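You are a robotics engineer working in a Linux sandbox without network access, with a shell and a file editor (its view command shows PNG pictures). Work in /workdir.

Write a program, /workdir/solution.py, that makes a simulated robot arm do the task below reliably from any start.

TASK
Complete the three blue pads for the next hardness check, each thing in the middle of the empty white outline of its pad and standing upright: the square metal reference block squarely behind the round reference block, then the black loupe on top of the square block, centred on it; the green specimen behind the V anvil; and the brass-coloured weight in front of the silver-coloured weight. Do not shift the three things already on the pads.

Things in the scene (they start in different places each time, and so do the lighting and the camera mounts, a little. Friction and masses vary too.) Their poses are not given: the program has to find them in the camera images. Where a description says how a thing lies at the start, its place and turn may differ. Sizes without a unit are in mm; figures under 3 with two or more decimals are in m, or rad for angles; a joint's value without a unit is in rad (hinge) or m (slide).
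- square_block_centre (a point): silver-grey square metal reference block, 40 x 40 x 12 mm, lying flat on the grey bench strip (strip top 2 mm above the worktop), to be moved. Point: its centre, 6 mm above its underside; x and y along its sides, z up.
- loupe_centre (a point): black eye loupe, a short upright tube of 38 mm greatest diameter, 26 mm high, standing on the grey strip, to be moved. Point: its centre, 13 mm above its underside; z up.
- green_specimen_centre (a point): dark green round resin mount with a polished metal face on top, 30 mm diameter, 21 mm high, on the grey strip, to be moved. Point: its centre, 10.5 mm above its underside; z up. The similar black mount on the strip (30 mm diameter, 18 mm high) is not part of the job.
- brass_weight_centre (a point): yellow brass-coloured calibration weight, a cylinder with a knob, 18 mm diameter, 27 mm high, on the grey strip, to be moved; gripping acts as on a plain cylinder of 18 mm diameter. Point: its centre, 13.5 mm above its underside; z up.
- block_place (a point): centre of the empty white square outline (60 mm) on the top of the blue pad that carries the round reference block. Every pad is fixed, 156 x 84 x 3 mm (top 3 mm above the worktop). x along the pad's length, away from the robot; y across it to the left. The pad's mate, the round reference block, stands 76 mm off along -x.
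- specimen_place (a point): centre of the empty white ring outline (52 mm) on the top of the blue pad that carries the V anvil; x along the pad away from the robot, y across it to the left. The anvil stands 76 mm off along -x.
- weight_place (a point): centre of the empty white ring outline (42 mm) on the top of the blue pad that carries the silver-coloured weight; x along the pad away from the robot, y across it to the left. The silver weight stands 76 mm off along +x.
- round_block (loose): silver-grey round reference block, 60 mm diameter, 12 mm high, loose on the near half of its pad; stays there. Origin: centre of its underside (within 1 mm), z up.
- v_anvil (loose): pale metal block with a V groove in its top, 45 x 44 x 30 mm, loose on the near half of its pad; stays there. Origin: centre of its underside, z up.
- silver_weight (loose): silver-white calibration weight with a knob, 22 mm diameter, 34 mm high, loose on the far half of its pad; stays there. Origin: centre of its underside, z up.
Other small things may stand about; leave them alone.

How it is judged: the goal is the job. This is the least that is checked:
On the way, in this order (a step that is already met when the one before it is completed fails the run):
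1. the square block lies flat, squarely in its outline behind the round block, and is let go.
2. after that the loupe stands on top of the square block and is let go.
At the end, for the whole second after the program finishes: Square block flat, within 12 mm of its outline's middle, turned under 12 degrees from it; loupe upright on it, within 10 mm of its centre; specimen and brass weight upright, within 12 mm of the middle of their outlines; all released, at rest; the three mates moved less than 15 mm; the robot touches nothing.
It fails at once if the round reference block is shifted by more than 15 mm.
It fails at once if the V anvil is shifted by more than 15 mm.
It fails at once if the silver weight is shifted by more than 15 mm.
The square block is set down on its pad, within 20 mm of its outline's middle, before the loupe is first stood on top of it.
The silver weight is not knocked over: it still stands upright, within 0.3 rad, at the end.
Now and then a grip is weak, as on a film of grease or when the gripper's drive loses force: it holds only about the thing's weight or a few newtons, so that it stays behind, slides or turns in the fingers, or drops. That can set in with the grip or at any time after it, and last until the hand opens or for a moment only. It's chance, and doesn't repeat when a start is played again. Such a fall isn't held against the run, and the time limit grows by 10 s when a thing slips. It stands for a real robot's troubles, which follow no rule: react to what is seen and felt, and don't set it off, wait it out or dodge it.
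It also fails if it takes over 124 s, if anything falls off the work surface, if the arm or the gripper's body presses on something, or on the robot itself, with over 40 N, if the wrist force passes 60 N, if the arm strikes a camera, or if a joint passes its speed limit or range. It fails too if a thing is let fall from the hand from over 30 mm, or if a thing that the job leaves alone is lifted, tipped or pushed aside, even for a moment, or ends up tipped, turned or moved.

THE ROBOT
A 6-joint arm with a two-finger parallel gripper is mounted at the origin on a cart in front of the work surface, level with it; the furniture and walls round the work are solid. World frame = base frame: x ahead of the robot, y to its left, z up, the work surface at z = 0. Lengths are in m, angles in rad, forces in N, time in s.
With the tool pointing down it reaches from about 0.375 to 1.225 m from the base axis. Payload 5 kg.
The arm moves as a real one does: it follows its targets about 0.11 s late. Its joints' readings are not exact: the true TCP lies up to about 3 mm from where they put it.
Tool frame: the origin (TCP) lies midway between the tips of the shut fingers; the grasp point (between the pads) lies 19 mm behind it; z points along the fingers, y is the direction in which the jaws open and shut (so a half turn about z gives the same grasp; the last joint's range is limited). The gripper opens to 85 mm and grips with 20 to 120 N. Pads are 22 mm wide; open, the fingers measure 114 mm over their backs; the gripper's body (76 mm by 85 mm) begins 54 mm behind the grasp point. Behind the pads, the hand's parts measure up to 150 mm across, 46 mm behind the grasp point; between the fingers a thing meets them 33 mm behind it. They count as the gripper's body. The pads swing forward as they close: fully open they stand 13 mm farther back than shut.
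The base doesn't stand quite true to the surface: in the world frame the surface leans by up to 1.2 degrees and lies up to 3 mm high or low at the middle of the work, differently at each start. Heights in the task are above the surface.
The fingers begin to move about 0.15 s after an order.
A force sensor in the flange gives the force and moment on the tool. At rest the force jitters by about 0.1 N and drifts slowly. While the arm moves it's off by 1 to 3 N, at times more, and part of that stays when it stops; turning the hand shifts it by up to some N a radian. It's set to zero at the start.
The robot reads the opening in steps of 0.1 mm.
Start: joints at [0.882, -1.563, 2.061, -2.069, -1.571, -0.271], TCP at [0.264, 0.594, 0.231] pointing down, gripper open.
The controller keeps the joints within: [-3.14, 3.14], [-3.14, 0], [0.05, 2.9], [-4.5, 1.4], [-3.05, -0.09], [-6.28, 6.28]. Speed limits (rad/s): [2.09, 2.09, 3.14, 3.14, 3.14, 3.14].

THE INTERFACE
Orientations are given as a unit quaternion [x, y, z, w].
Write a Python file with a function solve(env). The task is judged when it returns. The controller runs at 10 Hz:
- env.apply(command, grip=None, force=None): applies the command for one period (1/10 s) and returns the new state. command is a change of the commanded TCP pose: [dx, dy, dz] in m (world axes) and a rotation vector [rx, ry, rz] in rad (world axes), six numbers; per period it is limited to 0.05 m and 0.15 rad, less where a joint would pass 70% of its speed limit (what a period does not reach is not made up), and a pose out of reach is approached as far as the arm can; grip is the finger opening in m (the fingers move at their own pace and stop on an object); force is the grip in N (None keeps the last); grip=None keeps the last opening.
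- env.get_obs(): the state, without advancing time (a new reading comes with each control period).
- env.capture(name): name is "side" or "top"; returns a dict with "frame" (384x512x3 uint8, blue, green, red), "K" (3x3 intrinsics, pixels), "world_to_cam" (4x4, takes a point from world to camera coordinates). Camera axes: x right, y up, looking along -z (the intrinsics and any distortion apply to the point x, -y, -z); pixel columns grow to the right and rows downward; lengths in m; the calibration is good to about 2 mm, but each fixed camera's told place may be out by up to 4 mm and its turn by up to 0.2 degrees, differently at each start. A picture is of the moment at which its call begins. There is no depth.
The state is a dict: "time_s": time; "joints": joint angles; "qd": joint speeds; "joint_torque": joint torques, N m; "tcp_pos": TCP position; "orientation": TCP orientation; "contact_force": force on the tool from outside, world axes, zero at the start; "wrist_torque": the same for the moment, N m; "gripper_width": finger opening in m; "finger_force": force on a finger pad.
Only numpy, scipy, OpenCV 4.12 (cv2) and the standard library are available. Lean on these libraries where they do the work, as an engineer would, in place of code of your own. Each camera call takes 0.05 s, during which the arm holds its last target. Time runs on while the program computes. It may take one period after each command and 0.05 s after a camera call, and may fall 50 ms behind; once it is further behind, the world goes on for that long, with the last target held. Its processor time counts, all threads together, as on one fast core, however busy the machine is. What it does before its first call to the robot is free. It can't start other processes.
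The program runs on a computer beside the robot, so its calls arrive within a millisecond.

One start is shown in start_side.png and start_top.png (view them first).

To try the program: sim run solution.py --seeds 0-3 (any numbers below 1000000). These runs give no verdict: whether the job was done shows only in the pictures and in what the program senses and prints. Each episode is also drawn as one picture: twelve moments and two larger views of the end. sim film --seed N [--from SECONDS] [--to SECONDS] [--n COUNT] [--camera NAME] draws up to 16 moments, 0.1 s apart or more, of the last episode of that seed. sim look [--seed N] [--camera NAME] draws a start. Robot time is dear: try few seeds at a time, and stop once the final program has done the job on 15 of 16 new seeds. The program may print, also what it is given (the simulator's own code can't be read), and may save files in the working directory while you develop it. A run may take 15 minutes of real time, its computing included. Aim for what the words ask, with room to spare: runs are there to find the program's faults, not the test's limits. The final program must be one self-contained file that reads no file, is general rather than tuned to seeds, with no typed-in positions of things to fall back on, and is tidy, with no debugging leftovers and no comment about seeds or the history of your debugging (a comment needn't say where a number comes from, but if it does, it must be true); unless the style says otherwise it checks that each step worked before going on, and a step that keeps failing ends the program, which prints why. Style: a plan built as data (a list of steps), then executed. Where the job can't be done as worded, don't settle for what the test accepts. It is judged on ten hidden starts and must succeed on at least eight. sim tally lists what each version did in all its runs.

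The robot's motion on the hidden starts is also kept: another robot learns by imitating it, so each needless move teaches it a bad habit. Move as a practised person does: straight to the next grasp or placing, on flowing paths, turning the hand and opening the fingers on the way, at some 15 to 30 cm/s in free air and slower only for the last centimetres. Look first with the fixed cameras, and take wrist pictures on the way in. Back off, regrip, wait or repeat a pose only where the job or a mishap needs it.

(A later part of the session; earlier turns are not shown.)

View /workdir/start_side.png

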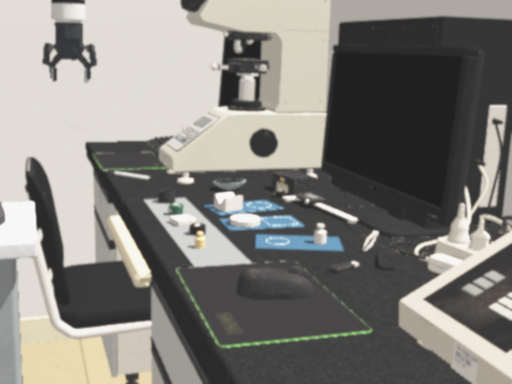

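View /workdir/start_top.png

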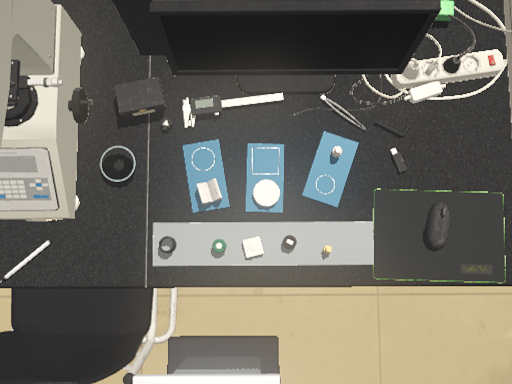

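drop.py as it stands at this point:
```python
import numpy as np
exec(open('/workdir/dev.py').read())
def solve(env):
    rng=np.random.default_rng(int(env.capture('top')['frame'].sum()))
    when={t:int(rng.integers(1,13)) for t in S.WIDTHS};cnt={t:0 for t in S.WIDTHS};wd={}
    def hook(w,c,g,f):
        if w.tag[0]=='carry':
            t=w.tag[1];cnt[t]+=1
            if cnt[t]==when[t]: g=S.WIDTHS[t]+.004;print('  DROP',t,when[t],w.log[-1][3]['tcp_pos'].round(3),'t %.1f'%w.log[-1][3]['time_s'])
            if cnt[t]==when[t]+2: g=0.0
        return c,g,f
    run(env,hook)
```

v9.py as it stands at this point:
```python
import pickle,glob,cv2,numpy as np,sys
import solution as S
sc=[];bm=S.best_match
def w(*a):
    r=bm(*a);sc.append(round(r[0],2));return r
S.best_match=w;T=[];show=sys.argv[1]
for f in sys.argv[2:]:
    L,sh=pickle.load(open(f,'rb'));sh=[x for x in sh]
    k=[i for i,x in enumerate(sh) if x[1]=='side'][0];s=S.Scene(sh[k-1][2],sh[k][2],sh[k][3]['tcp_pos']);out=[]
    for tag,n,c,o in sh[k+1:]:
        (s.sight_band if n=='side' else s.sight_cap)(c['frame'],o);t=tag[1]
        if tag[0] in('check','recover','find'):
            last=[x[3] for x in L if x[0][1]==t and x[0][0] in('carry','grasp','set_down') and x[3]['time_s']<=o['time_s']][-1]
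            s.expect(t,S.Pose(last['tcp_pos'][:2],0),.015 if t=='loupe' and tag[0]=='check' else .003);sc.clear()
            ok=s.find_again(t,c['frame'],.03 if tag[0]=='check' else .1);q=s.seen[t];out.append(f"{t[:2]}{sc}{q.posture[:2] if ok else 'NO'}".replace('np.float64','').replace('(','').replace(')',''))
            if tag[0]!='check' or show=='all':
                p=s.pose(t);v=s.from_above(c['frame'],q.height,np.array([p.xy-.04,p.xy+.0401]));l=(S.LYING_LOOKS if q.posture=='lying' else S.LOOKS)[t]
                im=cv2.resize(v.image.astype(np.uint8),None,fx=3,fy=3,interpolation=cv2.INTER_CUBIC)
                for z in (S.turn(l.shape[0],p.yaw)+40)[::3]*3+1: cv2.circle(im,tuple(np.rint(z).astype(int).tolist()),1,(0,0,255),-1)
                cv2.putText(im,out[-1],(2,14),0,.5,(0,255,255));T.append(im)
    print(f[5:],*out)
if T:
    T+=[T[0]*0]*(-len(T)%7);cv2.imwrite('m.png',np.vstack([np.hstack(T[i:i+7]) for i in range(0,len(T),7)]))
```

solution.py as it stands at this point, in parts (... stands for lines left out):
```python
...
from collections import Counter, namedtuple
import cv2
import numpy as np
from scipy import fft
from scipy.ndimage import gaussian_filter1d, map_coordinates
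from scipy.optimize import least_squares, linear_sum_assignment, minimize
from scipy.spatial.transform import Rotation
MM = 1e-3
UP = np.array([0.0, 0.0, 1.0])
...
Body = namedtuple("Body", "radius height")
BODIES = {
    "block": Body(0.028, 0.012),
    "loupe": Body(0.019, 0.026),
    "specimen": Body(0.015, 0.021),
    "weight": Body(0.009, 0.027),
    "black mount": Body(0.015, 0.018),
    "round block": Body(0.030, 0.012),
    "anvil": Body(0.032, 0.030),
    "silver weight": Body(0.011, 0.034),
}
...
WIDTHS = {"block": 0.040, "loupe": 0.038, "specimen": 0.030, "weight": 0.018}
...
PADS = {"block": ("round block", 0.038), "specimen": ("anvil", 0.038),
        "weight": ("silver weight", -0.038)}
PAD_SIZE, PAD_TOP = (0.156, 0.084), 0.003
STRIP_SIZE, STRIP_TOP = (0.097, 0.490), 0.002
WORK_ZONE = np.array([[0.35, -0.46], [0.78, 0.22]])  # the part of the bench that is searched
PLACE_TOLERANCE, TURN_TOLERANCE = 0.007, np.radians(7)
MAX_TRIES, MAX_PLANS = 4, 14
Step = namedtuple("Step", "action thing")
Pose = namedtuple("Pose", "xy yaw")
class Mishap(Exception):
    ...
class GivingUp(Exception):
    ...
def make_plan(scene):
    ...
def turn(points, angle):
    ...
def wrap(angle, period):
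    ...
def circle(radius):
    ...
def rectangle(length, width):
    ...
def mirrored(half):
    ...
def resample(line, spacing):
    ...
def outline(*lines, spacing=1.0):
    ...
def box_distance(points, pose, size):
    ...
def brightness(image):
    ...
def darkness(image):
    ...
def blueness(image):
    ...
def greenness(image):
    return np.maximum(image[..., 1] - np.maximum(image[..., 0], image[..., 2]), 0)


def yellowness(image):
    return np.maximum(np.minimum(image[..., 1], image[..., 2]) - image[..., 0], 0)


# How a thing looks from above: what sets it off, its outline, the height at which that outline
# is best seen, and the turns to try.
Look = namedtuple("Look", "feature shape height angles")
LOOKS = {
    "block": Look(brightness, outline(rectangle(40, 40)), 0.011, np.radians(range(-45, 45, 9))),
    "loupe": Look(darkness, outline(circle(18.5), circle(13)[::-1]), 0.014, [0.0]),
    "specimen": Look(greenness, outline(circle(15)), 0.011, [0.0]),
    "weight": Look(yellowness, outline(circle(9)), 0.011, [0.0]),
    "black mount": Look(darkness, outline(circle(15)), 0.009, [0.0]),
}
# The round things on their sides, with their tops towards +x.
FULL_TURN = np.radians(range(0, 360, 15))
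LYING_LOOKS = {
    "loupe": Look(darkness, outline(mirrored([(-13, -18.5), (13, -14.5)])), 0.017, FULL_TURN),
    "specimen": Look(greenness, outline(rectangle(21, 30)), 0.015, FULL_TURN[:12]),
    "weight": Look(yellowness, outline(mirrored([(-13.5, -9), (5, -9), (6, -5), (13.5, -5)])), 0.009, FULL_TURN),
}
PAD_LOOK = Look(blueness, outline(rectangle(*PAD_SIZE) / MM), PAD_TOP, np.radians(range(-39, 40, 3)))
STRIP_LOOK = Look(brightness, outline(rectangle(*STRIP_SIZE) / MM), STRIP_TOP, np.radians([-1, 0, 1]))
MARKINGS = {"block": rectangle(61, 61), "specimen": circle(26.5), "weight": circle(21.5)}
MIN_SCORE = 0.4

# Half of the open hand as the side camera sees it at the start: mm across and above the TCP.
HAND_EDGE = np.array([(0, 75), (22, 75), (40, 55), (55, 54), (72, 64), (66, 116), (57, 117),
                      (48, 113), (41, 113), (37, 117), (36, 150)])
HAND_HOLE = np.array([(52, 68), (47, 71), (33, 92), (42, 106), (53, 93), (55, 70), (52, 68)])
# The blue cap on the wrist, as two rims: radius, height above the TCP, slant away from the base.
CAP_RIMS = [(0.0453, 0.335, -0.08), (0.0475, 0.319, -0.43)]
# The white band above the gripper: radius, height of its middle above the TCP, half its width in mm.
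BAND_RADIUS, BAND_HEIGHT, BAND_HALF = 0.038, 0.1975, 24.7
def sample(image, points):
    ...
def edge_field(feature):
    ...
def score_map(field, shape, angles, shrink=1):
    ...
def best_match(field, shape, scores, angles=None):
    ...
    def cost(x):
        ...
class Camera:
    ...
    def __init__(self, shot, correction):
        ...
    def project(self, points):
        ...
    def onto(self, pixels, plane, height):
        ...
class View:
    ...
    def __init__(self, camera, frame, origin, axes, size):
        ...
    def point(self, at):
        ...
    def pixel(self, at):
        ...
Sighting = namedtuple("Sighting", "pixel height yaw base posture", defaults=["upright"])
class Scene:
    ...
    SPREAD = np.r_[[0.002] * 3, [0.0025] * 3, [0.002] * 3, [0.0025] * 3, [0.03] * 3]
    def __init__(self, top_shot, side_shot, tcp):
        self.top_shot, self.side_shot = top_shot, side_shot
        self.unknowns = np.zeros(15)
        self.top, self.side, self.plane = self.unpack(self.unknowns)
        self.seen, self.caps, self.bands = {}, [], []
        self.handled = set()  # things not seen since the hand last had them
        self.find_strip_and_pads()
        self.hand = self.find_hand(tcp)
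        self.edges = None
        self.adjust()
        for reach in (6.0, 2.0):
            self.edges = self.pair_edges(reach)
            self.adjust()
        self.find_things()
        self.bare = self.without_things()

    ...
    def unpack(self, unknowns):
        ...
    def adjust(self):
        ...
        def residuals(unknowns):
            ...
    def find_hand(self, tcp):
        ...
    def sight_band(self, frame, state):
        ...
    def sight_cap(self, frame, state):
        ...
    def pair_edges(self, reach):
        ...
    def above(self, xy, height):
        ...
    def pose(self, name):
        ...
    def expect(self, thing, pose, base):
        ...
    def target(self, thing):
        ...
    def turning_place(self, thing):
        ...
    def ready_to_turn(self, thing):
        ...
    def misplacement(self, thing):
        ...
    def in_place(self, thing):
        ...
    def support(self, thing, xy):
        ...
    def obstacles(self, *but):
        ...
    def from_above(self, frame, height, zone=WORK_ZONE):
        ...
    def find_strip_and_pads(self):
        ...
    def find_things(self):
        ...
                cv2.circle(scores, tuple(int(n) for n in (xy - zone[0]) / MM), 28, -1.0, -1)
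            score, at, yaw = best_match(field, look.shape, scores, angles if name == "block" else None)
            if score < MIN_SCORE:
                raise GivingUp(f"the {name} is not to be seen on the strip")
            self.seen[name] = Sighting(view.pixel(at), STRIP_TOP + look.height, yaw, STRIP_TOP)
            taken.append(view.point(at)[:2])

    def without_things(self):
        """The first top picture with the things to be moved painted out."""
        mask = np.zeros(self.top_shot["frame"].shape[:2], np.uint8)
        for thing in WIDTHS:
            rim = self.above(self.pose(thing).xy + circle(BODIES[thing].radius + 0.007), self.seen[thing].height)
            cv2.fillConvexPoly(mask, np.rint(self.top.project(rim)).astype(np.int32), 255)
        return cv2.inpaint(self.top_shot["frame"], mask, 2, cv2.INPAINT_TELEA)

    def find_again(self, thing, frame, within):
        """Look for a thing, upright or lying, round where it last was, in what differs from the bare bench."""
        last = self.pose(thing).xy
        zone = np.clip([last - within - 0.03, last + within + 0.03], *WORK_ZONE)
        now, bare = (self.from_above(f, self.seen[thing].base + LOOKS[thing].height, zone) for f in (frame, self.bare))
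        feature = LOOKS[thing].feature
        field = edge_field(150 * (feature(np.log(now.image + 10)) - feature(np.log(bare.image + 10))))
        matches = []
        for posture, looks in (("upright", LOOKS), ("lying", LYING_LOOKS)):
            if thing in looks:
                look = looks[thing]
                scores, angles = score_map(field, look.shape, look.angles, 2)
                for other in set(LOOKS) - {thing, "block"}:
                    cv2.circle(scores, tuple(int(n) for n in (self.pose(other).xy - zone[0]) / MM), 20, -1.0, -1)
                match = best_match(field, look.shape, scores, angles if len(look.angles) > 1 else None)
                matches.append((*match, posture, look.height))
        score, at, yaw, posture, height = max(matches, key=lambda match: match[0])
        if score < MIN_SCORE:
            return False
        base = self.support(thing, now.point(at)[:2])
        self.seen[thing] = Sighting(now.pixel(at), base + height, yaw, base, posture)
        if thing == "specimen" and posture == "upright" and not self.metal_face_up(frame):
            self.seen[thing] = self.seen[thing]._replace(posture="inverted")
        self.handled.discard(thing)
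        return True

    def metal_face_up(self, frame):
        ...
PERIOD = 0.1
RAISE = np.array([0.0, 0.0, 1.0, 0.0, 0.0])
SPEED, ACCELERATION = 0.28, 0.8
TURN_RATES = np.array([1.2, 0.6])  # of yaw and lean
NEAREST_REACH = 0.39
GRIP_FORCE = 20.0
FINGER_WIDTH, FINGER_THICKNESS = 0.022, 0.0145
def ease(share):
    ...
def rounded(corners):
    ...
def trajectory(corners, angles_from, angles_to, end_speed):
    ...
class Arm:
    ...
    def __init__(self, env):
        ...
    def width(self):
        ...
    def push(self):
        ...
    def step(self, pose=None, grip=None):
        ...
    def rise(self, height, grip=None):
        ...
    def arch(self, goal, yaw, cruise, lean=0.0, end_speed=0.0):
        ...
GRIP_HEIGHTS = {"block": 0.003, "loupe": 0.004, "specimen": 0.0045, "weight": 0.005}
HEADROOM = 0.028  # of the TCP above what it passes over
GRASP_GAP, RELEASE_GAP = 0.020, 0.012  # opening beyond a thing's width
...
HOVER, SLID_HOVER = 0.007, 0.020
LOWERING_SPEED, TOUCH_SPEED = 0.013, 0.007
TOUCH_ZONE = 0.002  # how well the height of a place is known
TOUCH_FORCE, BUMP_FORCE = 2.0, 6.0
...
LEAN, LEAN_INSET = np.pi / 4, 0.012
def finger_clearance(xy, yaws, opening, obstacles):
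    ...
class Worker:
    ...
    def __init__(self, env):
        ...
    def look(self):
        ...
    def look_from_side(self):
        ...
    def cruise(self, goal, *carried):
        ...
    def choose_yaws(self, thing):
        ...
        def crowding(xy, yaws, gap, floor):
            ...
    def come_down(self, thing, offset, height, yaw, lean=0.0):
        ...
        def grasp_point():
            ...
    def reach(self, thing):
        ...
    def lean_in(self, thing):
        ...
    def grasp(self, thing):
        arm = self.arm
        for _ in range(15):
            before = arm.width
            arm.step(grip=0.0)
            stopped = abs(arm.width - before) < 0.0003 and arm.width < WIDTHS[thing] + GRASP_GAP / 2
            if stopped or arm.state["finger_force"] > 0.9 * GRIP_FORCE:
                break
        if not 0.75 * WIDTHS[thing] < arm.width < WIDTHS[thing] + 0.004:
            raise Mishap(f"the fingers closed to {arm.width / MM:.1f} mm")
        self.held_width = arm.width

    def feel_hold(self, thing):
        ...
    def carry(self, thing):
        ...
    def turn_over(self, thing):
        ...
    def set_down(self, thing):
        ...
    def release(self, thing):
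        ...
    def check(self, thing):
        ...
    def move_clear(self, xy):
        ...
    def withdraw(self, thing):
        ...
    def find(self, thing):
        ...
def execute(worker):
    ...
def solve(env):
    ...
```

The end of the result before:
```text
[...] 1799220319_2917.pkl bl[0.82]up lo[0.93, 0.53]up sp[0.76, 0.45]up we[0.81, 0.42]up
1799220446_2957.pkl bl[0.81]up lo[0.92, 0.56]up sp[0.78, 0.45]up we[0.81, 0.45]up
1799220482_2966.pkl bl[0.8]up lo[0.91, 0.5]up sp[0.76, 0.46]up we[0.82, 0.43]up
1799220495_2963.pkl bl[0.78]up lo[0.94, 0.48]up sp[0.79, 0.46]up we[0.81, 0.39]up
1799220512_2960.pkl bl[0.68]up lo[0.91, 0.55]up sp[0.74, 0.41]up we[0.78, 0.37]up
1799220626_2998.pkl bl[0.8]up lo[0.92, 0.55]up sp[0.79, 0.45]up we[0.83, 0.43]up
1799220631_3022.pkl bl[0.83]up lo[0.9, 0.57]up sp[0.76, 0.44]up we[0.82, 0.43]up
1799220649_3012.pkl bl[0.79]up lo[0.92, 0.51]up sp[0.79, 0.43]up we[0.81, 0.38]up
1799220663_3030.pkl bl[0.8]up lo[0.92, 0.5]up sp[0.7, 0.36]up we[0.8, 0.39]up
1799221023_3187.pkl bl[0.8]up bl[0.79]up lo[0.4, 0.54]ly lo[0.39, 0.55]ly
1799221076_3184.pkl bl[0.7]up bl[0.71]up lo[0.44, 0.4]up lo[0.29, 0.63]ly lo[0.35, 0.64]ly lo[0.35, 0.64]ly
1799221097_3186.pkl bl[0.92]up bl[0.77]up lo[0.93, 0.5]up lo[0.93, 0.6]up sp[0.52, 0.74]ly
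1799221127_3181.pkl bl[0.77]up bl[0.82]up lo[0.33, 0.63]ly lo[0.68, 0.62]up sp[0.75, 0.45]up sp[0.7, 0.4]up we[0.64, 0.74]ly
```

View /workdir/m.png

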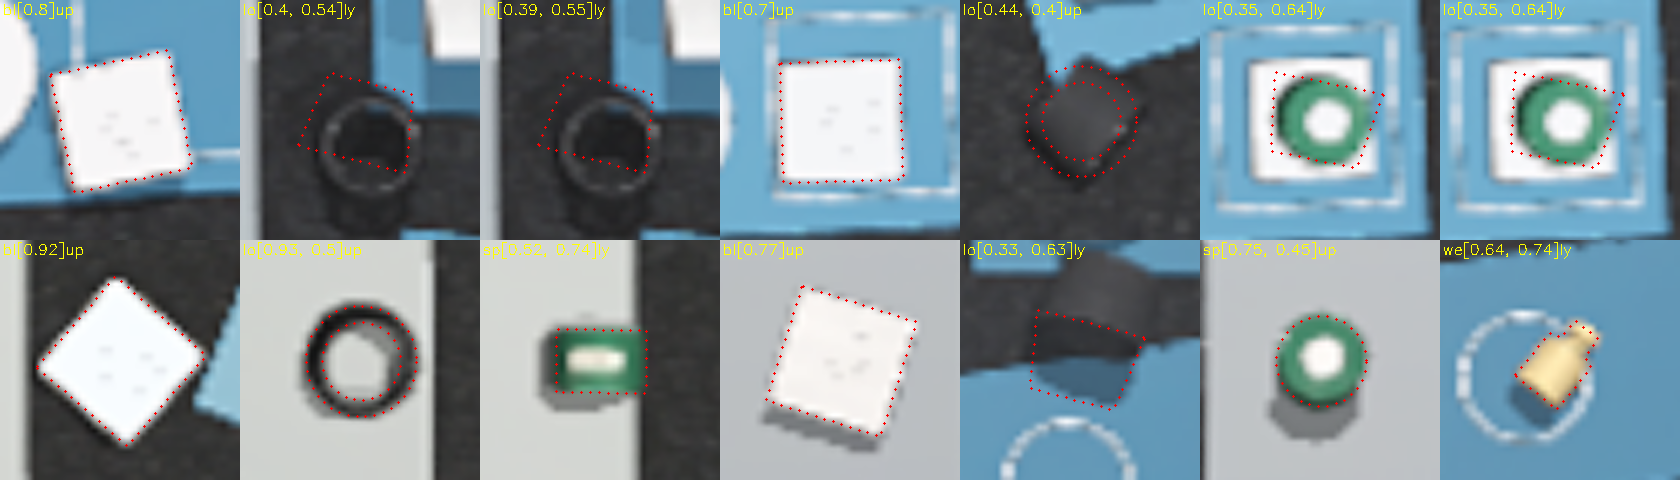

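```bash
cd /workdir; python3 - <<'E'
s=open('solution.py').read()
def cut(a,b,new):
    global s
    i=s.index(a);j=s.index(b,i) if b else len(s);s=s[:i]+new+s[j:]
def rep(a,b):
    global s
    assert a in s,a
    s=s.replace(a,b)
cut("# How a thing looks from above","PAD_LOOK = ",'''# How a thing looks from above: what sets it off, its outline, the height at which that outline
# is best seen, the turns to try, and the least score at which a match is believed.
MIN_SCORE = 0.4
Look = namedtuple("Look", "feature shape height angles least posture", defaults=[(0.0,), MIN_SCORE, "upright"])
LOOKS = {
    "block": Look(brightness, outline(rectangle(40, 40)), 0.011, np.radians(range(-45, 45, 9)), 0.5),
    "loupe": Look(darkness, outline(circle(18.5), circle(13)[::-1]), 0.014, least=0.72),
    "specimen": Look(greenness, outline(circle(15)), 0.011),
    "weight": Look(yellowness, outline(circle(9)), 0.011),
    "black mount": Look(darkness, outline(circle(15)), 0.009),
}
# How things can look after a fall; lying ones have their tops towards +x. On the black bench
# only the loupe's lit upper surface stands out.
FULL_TURN = np.radians(range(0, 360, 15))
FALLEN_LOOKS = {
    "block": [],
    "loupe": [Look(darkness, outline(mirrored([(-13, -18.5), (13, -14.5)])), 0.017, FULL_TURN, 0.65, "lying"),
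              Look(brightness, outline(mirrored([(-13, -15), (13, -12)])), 0.024, FULL_TURN, 0.45, "lying"),
              Look(brightness, outline(circle(17), circle(12.5)[::-1]), 0.026, least=0.45)],
    "specimen": [Look(greenness, outline(rectangle(21, 30)), 0.015, FULL_TURN[:12], 0.5, "lying")],
    "weight": [Look(yellowness, outline(mirrored([(-13.5, -9), (5, -9), (6, -5), (13.5, -5)])), 0.009,
                    FULL_TURN, 0.5, "lying")],
}
''')
rep("MIN_SCORE = 0.4\n\n# Half","\n# Half")
cut("        feature = LOOKS[thing].feature\n","        if thing == \"specimen\" and",'''        now_log, bare_log = np.log(now.image + 10), np.log(bare.image + 10)
        matches = []
        for look in (LOOKS[thing], *FALLEN_LOOKS[thing]):
            field = edge_field(150 * (look.feature(now_log) - look.feature(bare_log)))
            scores, angles = score_map(field, look.shape, look.angles, 2)
            for other in set(LOOKS) - {thing, "block"}:
                cv2.circle(scores, tuple(int(n) for n in (self.pose(other).xy - zone[0]) / MM), 20, -1.0, -1)
            score, at, yaw = best_match(field, look.shape, scores, angles if len(look.angles) > 1 else None)
            if score > look.least:
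                matches.append((score, at, yaw, look))
            if score > CLEAR_SCORE:
                break
        if not matches:
            return False
        _, at, yaw, look = max(matches, key=lambda match: match[0])
        base = self.support(thing, now.point(at)[:2])
        self.seen[thing] = Sighting(now.pixel(at), base + look.height, yaw, base, look.posture)
''')
rep('"specimen" and posture ==','"specimen" and look.posture ==')
rep("MIN_SCORE = 0.4\n","MIN_SCORE, CLEAR_SCORE = 0.4, 0.85\n")
open('solution.py','w').write(s)
s=open('v9.py').read().replace("l=(S.LYING_LOOKS if q.posture=='lying' else S.LOOKS)[t]","l=([k for k in [S.LOOKS[t]]+S.FALLEN_LOOKS[t] if abs(k.height+q.base-q.height)<1e-6]+[S.LOOKS[t]])[0]")
s=s.replace("0,.5,","0,.42,")
open('v9.py','w').write(s)
E
python3 v9.py x logs/1799221*
```

View /workdir/m.png

```text
1799221023_3187.pkl bl[0.8]up bl[0.79]up lo[0.4, 0.54, 0.47, 0.71]up lo[0.39, 0.55, 0.47, 0.71]up
1799221076_3184.pkl bl[0.7]up bl[0.71]up lo[0.44, 0.4, 0.59, 0.24]ly lo[0.29, 0.63, 0.52, 0.27]ly lo[0.35, 0.64, 0.52, 0.27]ly lo[0.35, 0.64, 0.51, 0.27]ly
1799221097_3186.pkl bl[0.92]up bl[0.77]up lo[0.93]up lo[0.93]up sp[0.52, 0.74]ly
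1799221127_3181.pkl bl[0.77]up bl[0.82]up lo[0.33, 0.63, 0.59, 0.23]ly lo[0.68, 0.62, 0.42, 0.41]NO sp[0.75, 0.45]up sp[0.7, 0.4]up we[0.64, 0.74]ly
```

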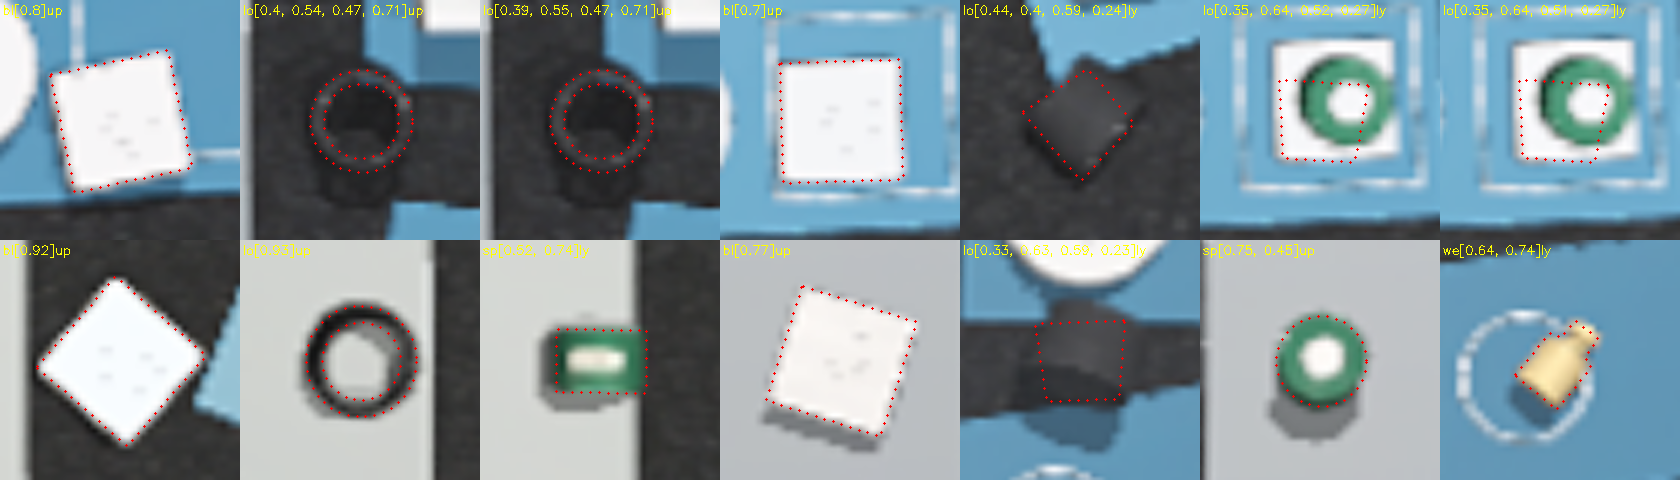

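```bash
cd /workdir; python3 - <<'E'
s=open('solution.py').read()
def cut(a,b,new):
    global s
    i=s.index(a);j=s.index(b,i) if b else len(s);s=s[:i]+new+s[j:]
def rep(a,b):
    global s
    assert a in s,a
    s=s.replace(a,b)
cut("    def without_things(","    def find_again(",'''    def patch(self, *things):
        """Mask of the top picture round the things."""
        mask = np.zeros(self.top_shot["frame"].shape[:2], np.uint8)
        for thing in things:
            rim = self.above(self.pose(thing).xy + circle(BODIES[thing].radius + 0.007), self.seen[thing].height)
            cv2.fillConvexPoly(mask, np.rint(self.top.project(rim)).astype(np.int32), 255)
        return mask

''')
rep("        self.bare = self.without_things()\n",'''        # The top picture without the things that are still to be placed.
        self.background = cv2.inpaint(top_shot["frame"], self.patch(*WIDTHS), 2, cv2.INPAINT_TELEA)
''')
rep("differs from the bare bench","differs from the background")
rep('''        now, bare = (self.from_above(f, self.seen[thing].base + LOOKS[thing].height, zone) for f in (frame, self.bare))
''','''        height = self.seen[thing].base + LOOKS[thing].height
        now, bare = self.from_above(frame, height, zone), self.from_above(self.background, height, zone)
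''')
rep('''        self.handled.discard(thing)
''','''        self.handled.discard(thing)
        if self.in_place(thing):
            cv2.copyTo(frame, self.patch(thing), self.background)
''')
rep("if not 0.75 * WIDTHS","if not 0.65 * WIDTHS")
open('solution.py','w').write(s)
E
python3 v9.py x logs/1799221* logs/17992206*; sim run drop.py --seeds 30-33 | grep -v WEAK
```

```text
1799221023_3187.pkl bl[0.8]up bl[0.79]up lo[0.4, 0.54, 0.37, 0.71]up lo[0.39, 0.55, 0.37, 0.71]up
1799221076_3184.pkl bl[0.7]up bl[0.71]up lo[0.44, 0.4, 0.59, 0.24]ly lo[0.41, 0.65, 0.23, 0.11]NO lo[0.45, 0.65, 0.21, 0.1]ly lo[0.45, 0.65, 0.21, 0.1]ly
1799221097_3186.pkl bl[0.92]up bl[0.77]up lo[0.93]up lo[0.93]up sp[0.52, 0.74]ly
1799221127_3181.pkl bl[0.77]up bl[0.82]up lo[0.34, 0.63, 0.59, 0.22]ly lo[0.64, 0.65, 0.31, 0.22]NO sp[0.75, 0.45]up sp[0.7, 0.4]up we[0.64, 0.74]ly
1799220626_2998.pkl bl[0.8]up lo[0.93]up sp[0.79, 0.45]up we[0.83, 0.43]up
1799220631_3022.pkl bl[0.83]up lo[0.91]up sp[0.76, 0.44]up we[0.82, 0.43]up
1799220649_3012.pkl bl[0.79]up lo[0.93]up sp[0.79, 0.43]up we[0.81, 0.38]up
1799220663_3030.pkl bl[0.8]up lo[0.93]up sp[0.7, 0.36]up we[0.8, 0.39]up
seed 30: ran (57.19 s, 0.14 s of it while the program computed)
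  peaks (forces smoothed over 0.04 s; joint_speed as a share of its limit): {'wrist_N': 17.75, 'joint_speed': 0.46}
  printed:
      DROP block 3 [ 0.427 -0.157  0.007] t 4.7
    carry block failed: it slipped from the fingers
      found block [ 0.44  -0.163] upright 17 t 6.7
      down block w 39.4 dz -0.4 F 6.6 t 10.9
    block placed, 0.4 mm off its place, turned 0.5 degrees
      DROP loupe 10 [ 0.502 -0.122  0.065] t 14.8
    carry loupe failed: it slipped from the fingers
      found loupe [ 0.557 -0.193] lying 93 t 17.1
      down loupe w 39.0 dz 1.2 F 8.4 t 21.2
      found loupe [ 0.439 -0.199] lying 319 t 24.7
      down loupe w 36.4 dz -0.2 F 15.1 t 29.1
      found loupe [ 0.434 -0.176] lying 97 t 31.1
    grasp loupe failed: the fingers closed to 0.0 mm
      found loupe [ 0.446 -0.203] lying 243 t 36.1
      down loupe w 36.6 dz -1.6 F 0.7 t 40.1
      found loupe [ 0.435 -0.187] lying 95 t 42.1
    grasp loupe failed: the fingers closed to 0.0 mm
      found loupe [ 0.446 -0.215] lying 238 t 47.1
      down loupe w 36.6 dz -1.6 F 1.0 t 51.1
      found loupe [ 0.434 -0.198] lying 98 t 53.1
    grasp loupe failed: the fingers closed to 2.8 mm
    Stopped: the loupe failed 4 times
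    /workdir/logs/1799221771_3373.pkl
seed 31: ran (67.2 s, 0.15 s of it while the program computed)
  peaks (forces smoothed over 0.04 s; joint_speed as a share of its limit): {'wrist_N': 22.3, 'joint_speed': 0.33}
  printed:
      DROP block 9 [ 0.471 -0.068  0.061] t 4.8
    carry block failed: it slipped from the fingers
      found block [ 0.512 -0.138] upright 29 t 6.9
      down block w 39.2 dz 1.4 F 12.4 t 11.2
    block placed, 0.6 mm off its place, turned 0.1 degrees
      DROP loupe 3 [0.45  0.059 0.01 ] t 14.8
    carry loupe failed: it slipped from the fingers
      found loupe [0.459 0.064] upright 0 t 16.8
    carry loupe failed: it slipped from the fingers
      found loupe [0.459 0.063] upright 0 t 20.4
      down loupe w 36.3 dz -1.5 F 9.5 t 25.8
    loupe placed, 0.9 mm off its place
      DROP specimen 5 [ 0.437 -0.152  0.034] t 29.1
    carry specimen failed: it slipped from the fingers
      found specimen [ 0.47  -0.107] lying 90 t 31.1
      down specimen w 29.1 dz -0.1 F 17.6 t 35.4
      found specimen [ 0.437 -0.106] lying 89 t 37.4
      down specimen w 28.7 dz 0.5 F 12.5 t 43.4
      found specimen [ 0.438 -0.107] upright 0 t 45.9
      down specimen w 29.1 dz -0.7 F 11.5 t 50.5
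    specimen placed, 1.7 mm off its place
    carry weight failed: it slipped from the fingers
      found weight [ 0.443 -0.271] upright 0 t 55.2
      DROP weight 6 [ 0.443 -0.271  0.005] t 57.3
    carry weight failed: it slipped from the fingers
      found weight [ 0.445 -0.27 ] upright 0 t 59.2
      down weight w 17.0 dz 0.5 F 9.7 t 64.0
    weight placed, 1.1 mm off its place
    All three pads are complete.
    /workdir/logs/1799222023_3378.pkl
seed 32: ran (52.63 s, 0.13 s of it while the program computed)
  peaks (forces smoothed over 0.04 s; joint_speed as a share of its limit): {'wrist_N': 18.62, 'joint_speed': 0.46}
  printed:
      DROP block 10 [0.561 0.023 0.043] t 4.5
    carry block failed: it slipped from the fingers
      found block [0.607 0.002] upright -5 t 6.9
      down block w 39.4 dz -0.0 F 17.1 t 10.8
    block placed, 0.8 mm off its place, turned 0.2 degrees
      DROP loupe 7 [ 0.46  -0.241  0.049] t 14.5
    carry loupe failed: it slipped from the fingers
      found loupe [ 0.516 -0.217] lying 229 t 16.5
      down loupe w 36.2 dz 1.1 F 4.3 t 21.2
      found loupe [ 0.436 -0.244] lying 266 t 23.2
      down loupe w 35.5 dz 4.5 F 4.2 t 28.8
      found loupe [ 0.436 -0.237] upright 0 t 31.2
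      down loupe w 36.0 dz 0.4 F 7.3 t 35.6
    loupe placed, 1.7 mm off its place
      DROP specimen 3 [ 0.441 -0.164  0.012] t 38.6
    carry specimen failed: it slipped from the fingers
      found specimen [ 0.46  -0.166] upright 0 t 40.6
      down specimen w 29.1 dz -0.2 F 10.0 t 45.1
    specimen placed, 1.1 mm off its place
      DROP weight 10 [ 0.537 -0.101  0.041] t 49.1
      down weight w 17.0 dz 16.1 F 6.2 t 49.5
    weight placed, 0.2 mm off its place
    All three pads are complete.
    /workdir/logs/1799221769_3376.pkl
seed 33: ran (76.88 s, 0.13 s of it while the program computed)
  peaks (forces smoothed over 0.04 s; joint_speed as a share of its limit): {'wrist_N': 21.83, 'joint_speed': 0.36}
  printed:
      DROP block 12 [ 0.551 -0.234  0.061] t 5.5
    carry block failed: it slipped from the fingers
      found block [ 0.607 -0.282] upright -12 t 7.9
      down block w 39.4 dz -0.0 F 13.3 t 11.9
    block placed, 1.5 mm off its place, turned 1.2 degrees
      DROP loupe 7 [ 0.464 -0.064  0.054] t 15.6
    carry loupe failed: it slipped from the fingers
      found loupe [ 0.52 -0.11] upright 0 t 17.7
      down loupe w 36.4 dz -0.0 F 6.1 t 22.2
    loupe placed, 1.3 mm off its place
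      DROP specimen 5 [ 0.437 -0.29   0.035] t 25.3
    carry specimen failed: it slipped from the fingers
      found specimen [ 0.452 -0.306] lying 72 t 27.3
      down specimen w 29.1 dz -0.1 F 14.7 t 31.6
      found specimen [ 0.437 -0.288] lying 90 t 33.6
      down specimen w 28.9 dz -0.8 F 17.8 t 39.8
      found specimen [ 0.438 -0.291] inverted 0 t 42.3
      down specimen w 28.9 dz -1.0 F 8.1 t 48.4
      found specimen [ 0.439 -0.295] lying 91 t 50.9
      down specimen w 28.9 dz -0.9 F 12.0 t 57.1
      found specimen [ 0.44  -0.298] upright 0 t 59.6
      down specimen w 29.1 dz -0.3 F 2.3 t 64.3
    specimen placed, 1.3 mm off its place
      DROP weight 1 [ 0.413 -0.203  0.007] t 67.1
    carry weight failed: it slipped from the fingers
      found weight [ 0.413 -0.203] upright 0 t 68.9
      down weight w 17.2 dz -0.6 F 17.3 t 73.6
    weight placed, 1.6 mm off its place
    All three pads are complete.
    /workdir/logs/1799221953_3379.pkl
seed 30 drawn, picture: /workdir/pics/film_76_30.png
seed 31 drawn, picture: /workdir/pics/film_76_31.png
seed 32 drawn, picture: /workdir/pics/film_76_32.png
seed 33 drawn, picture: /workdir/pics/film_76_33.png
4 run
```

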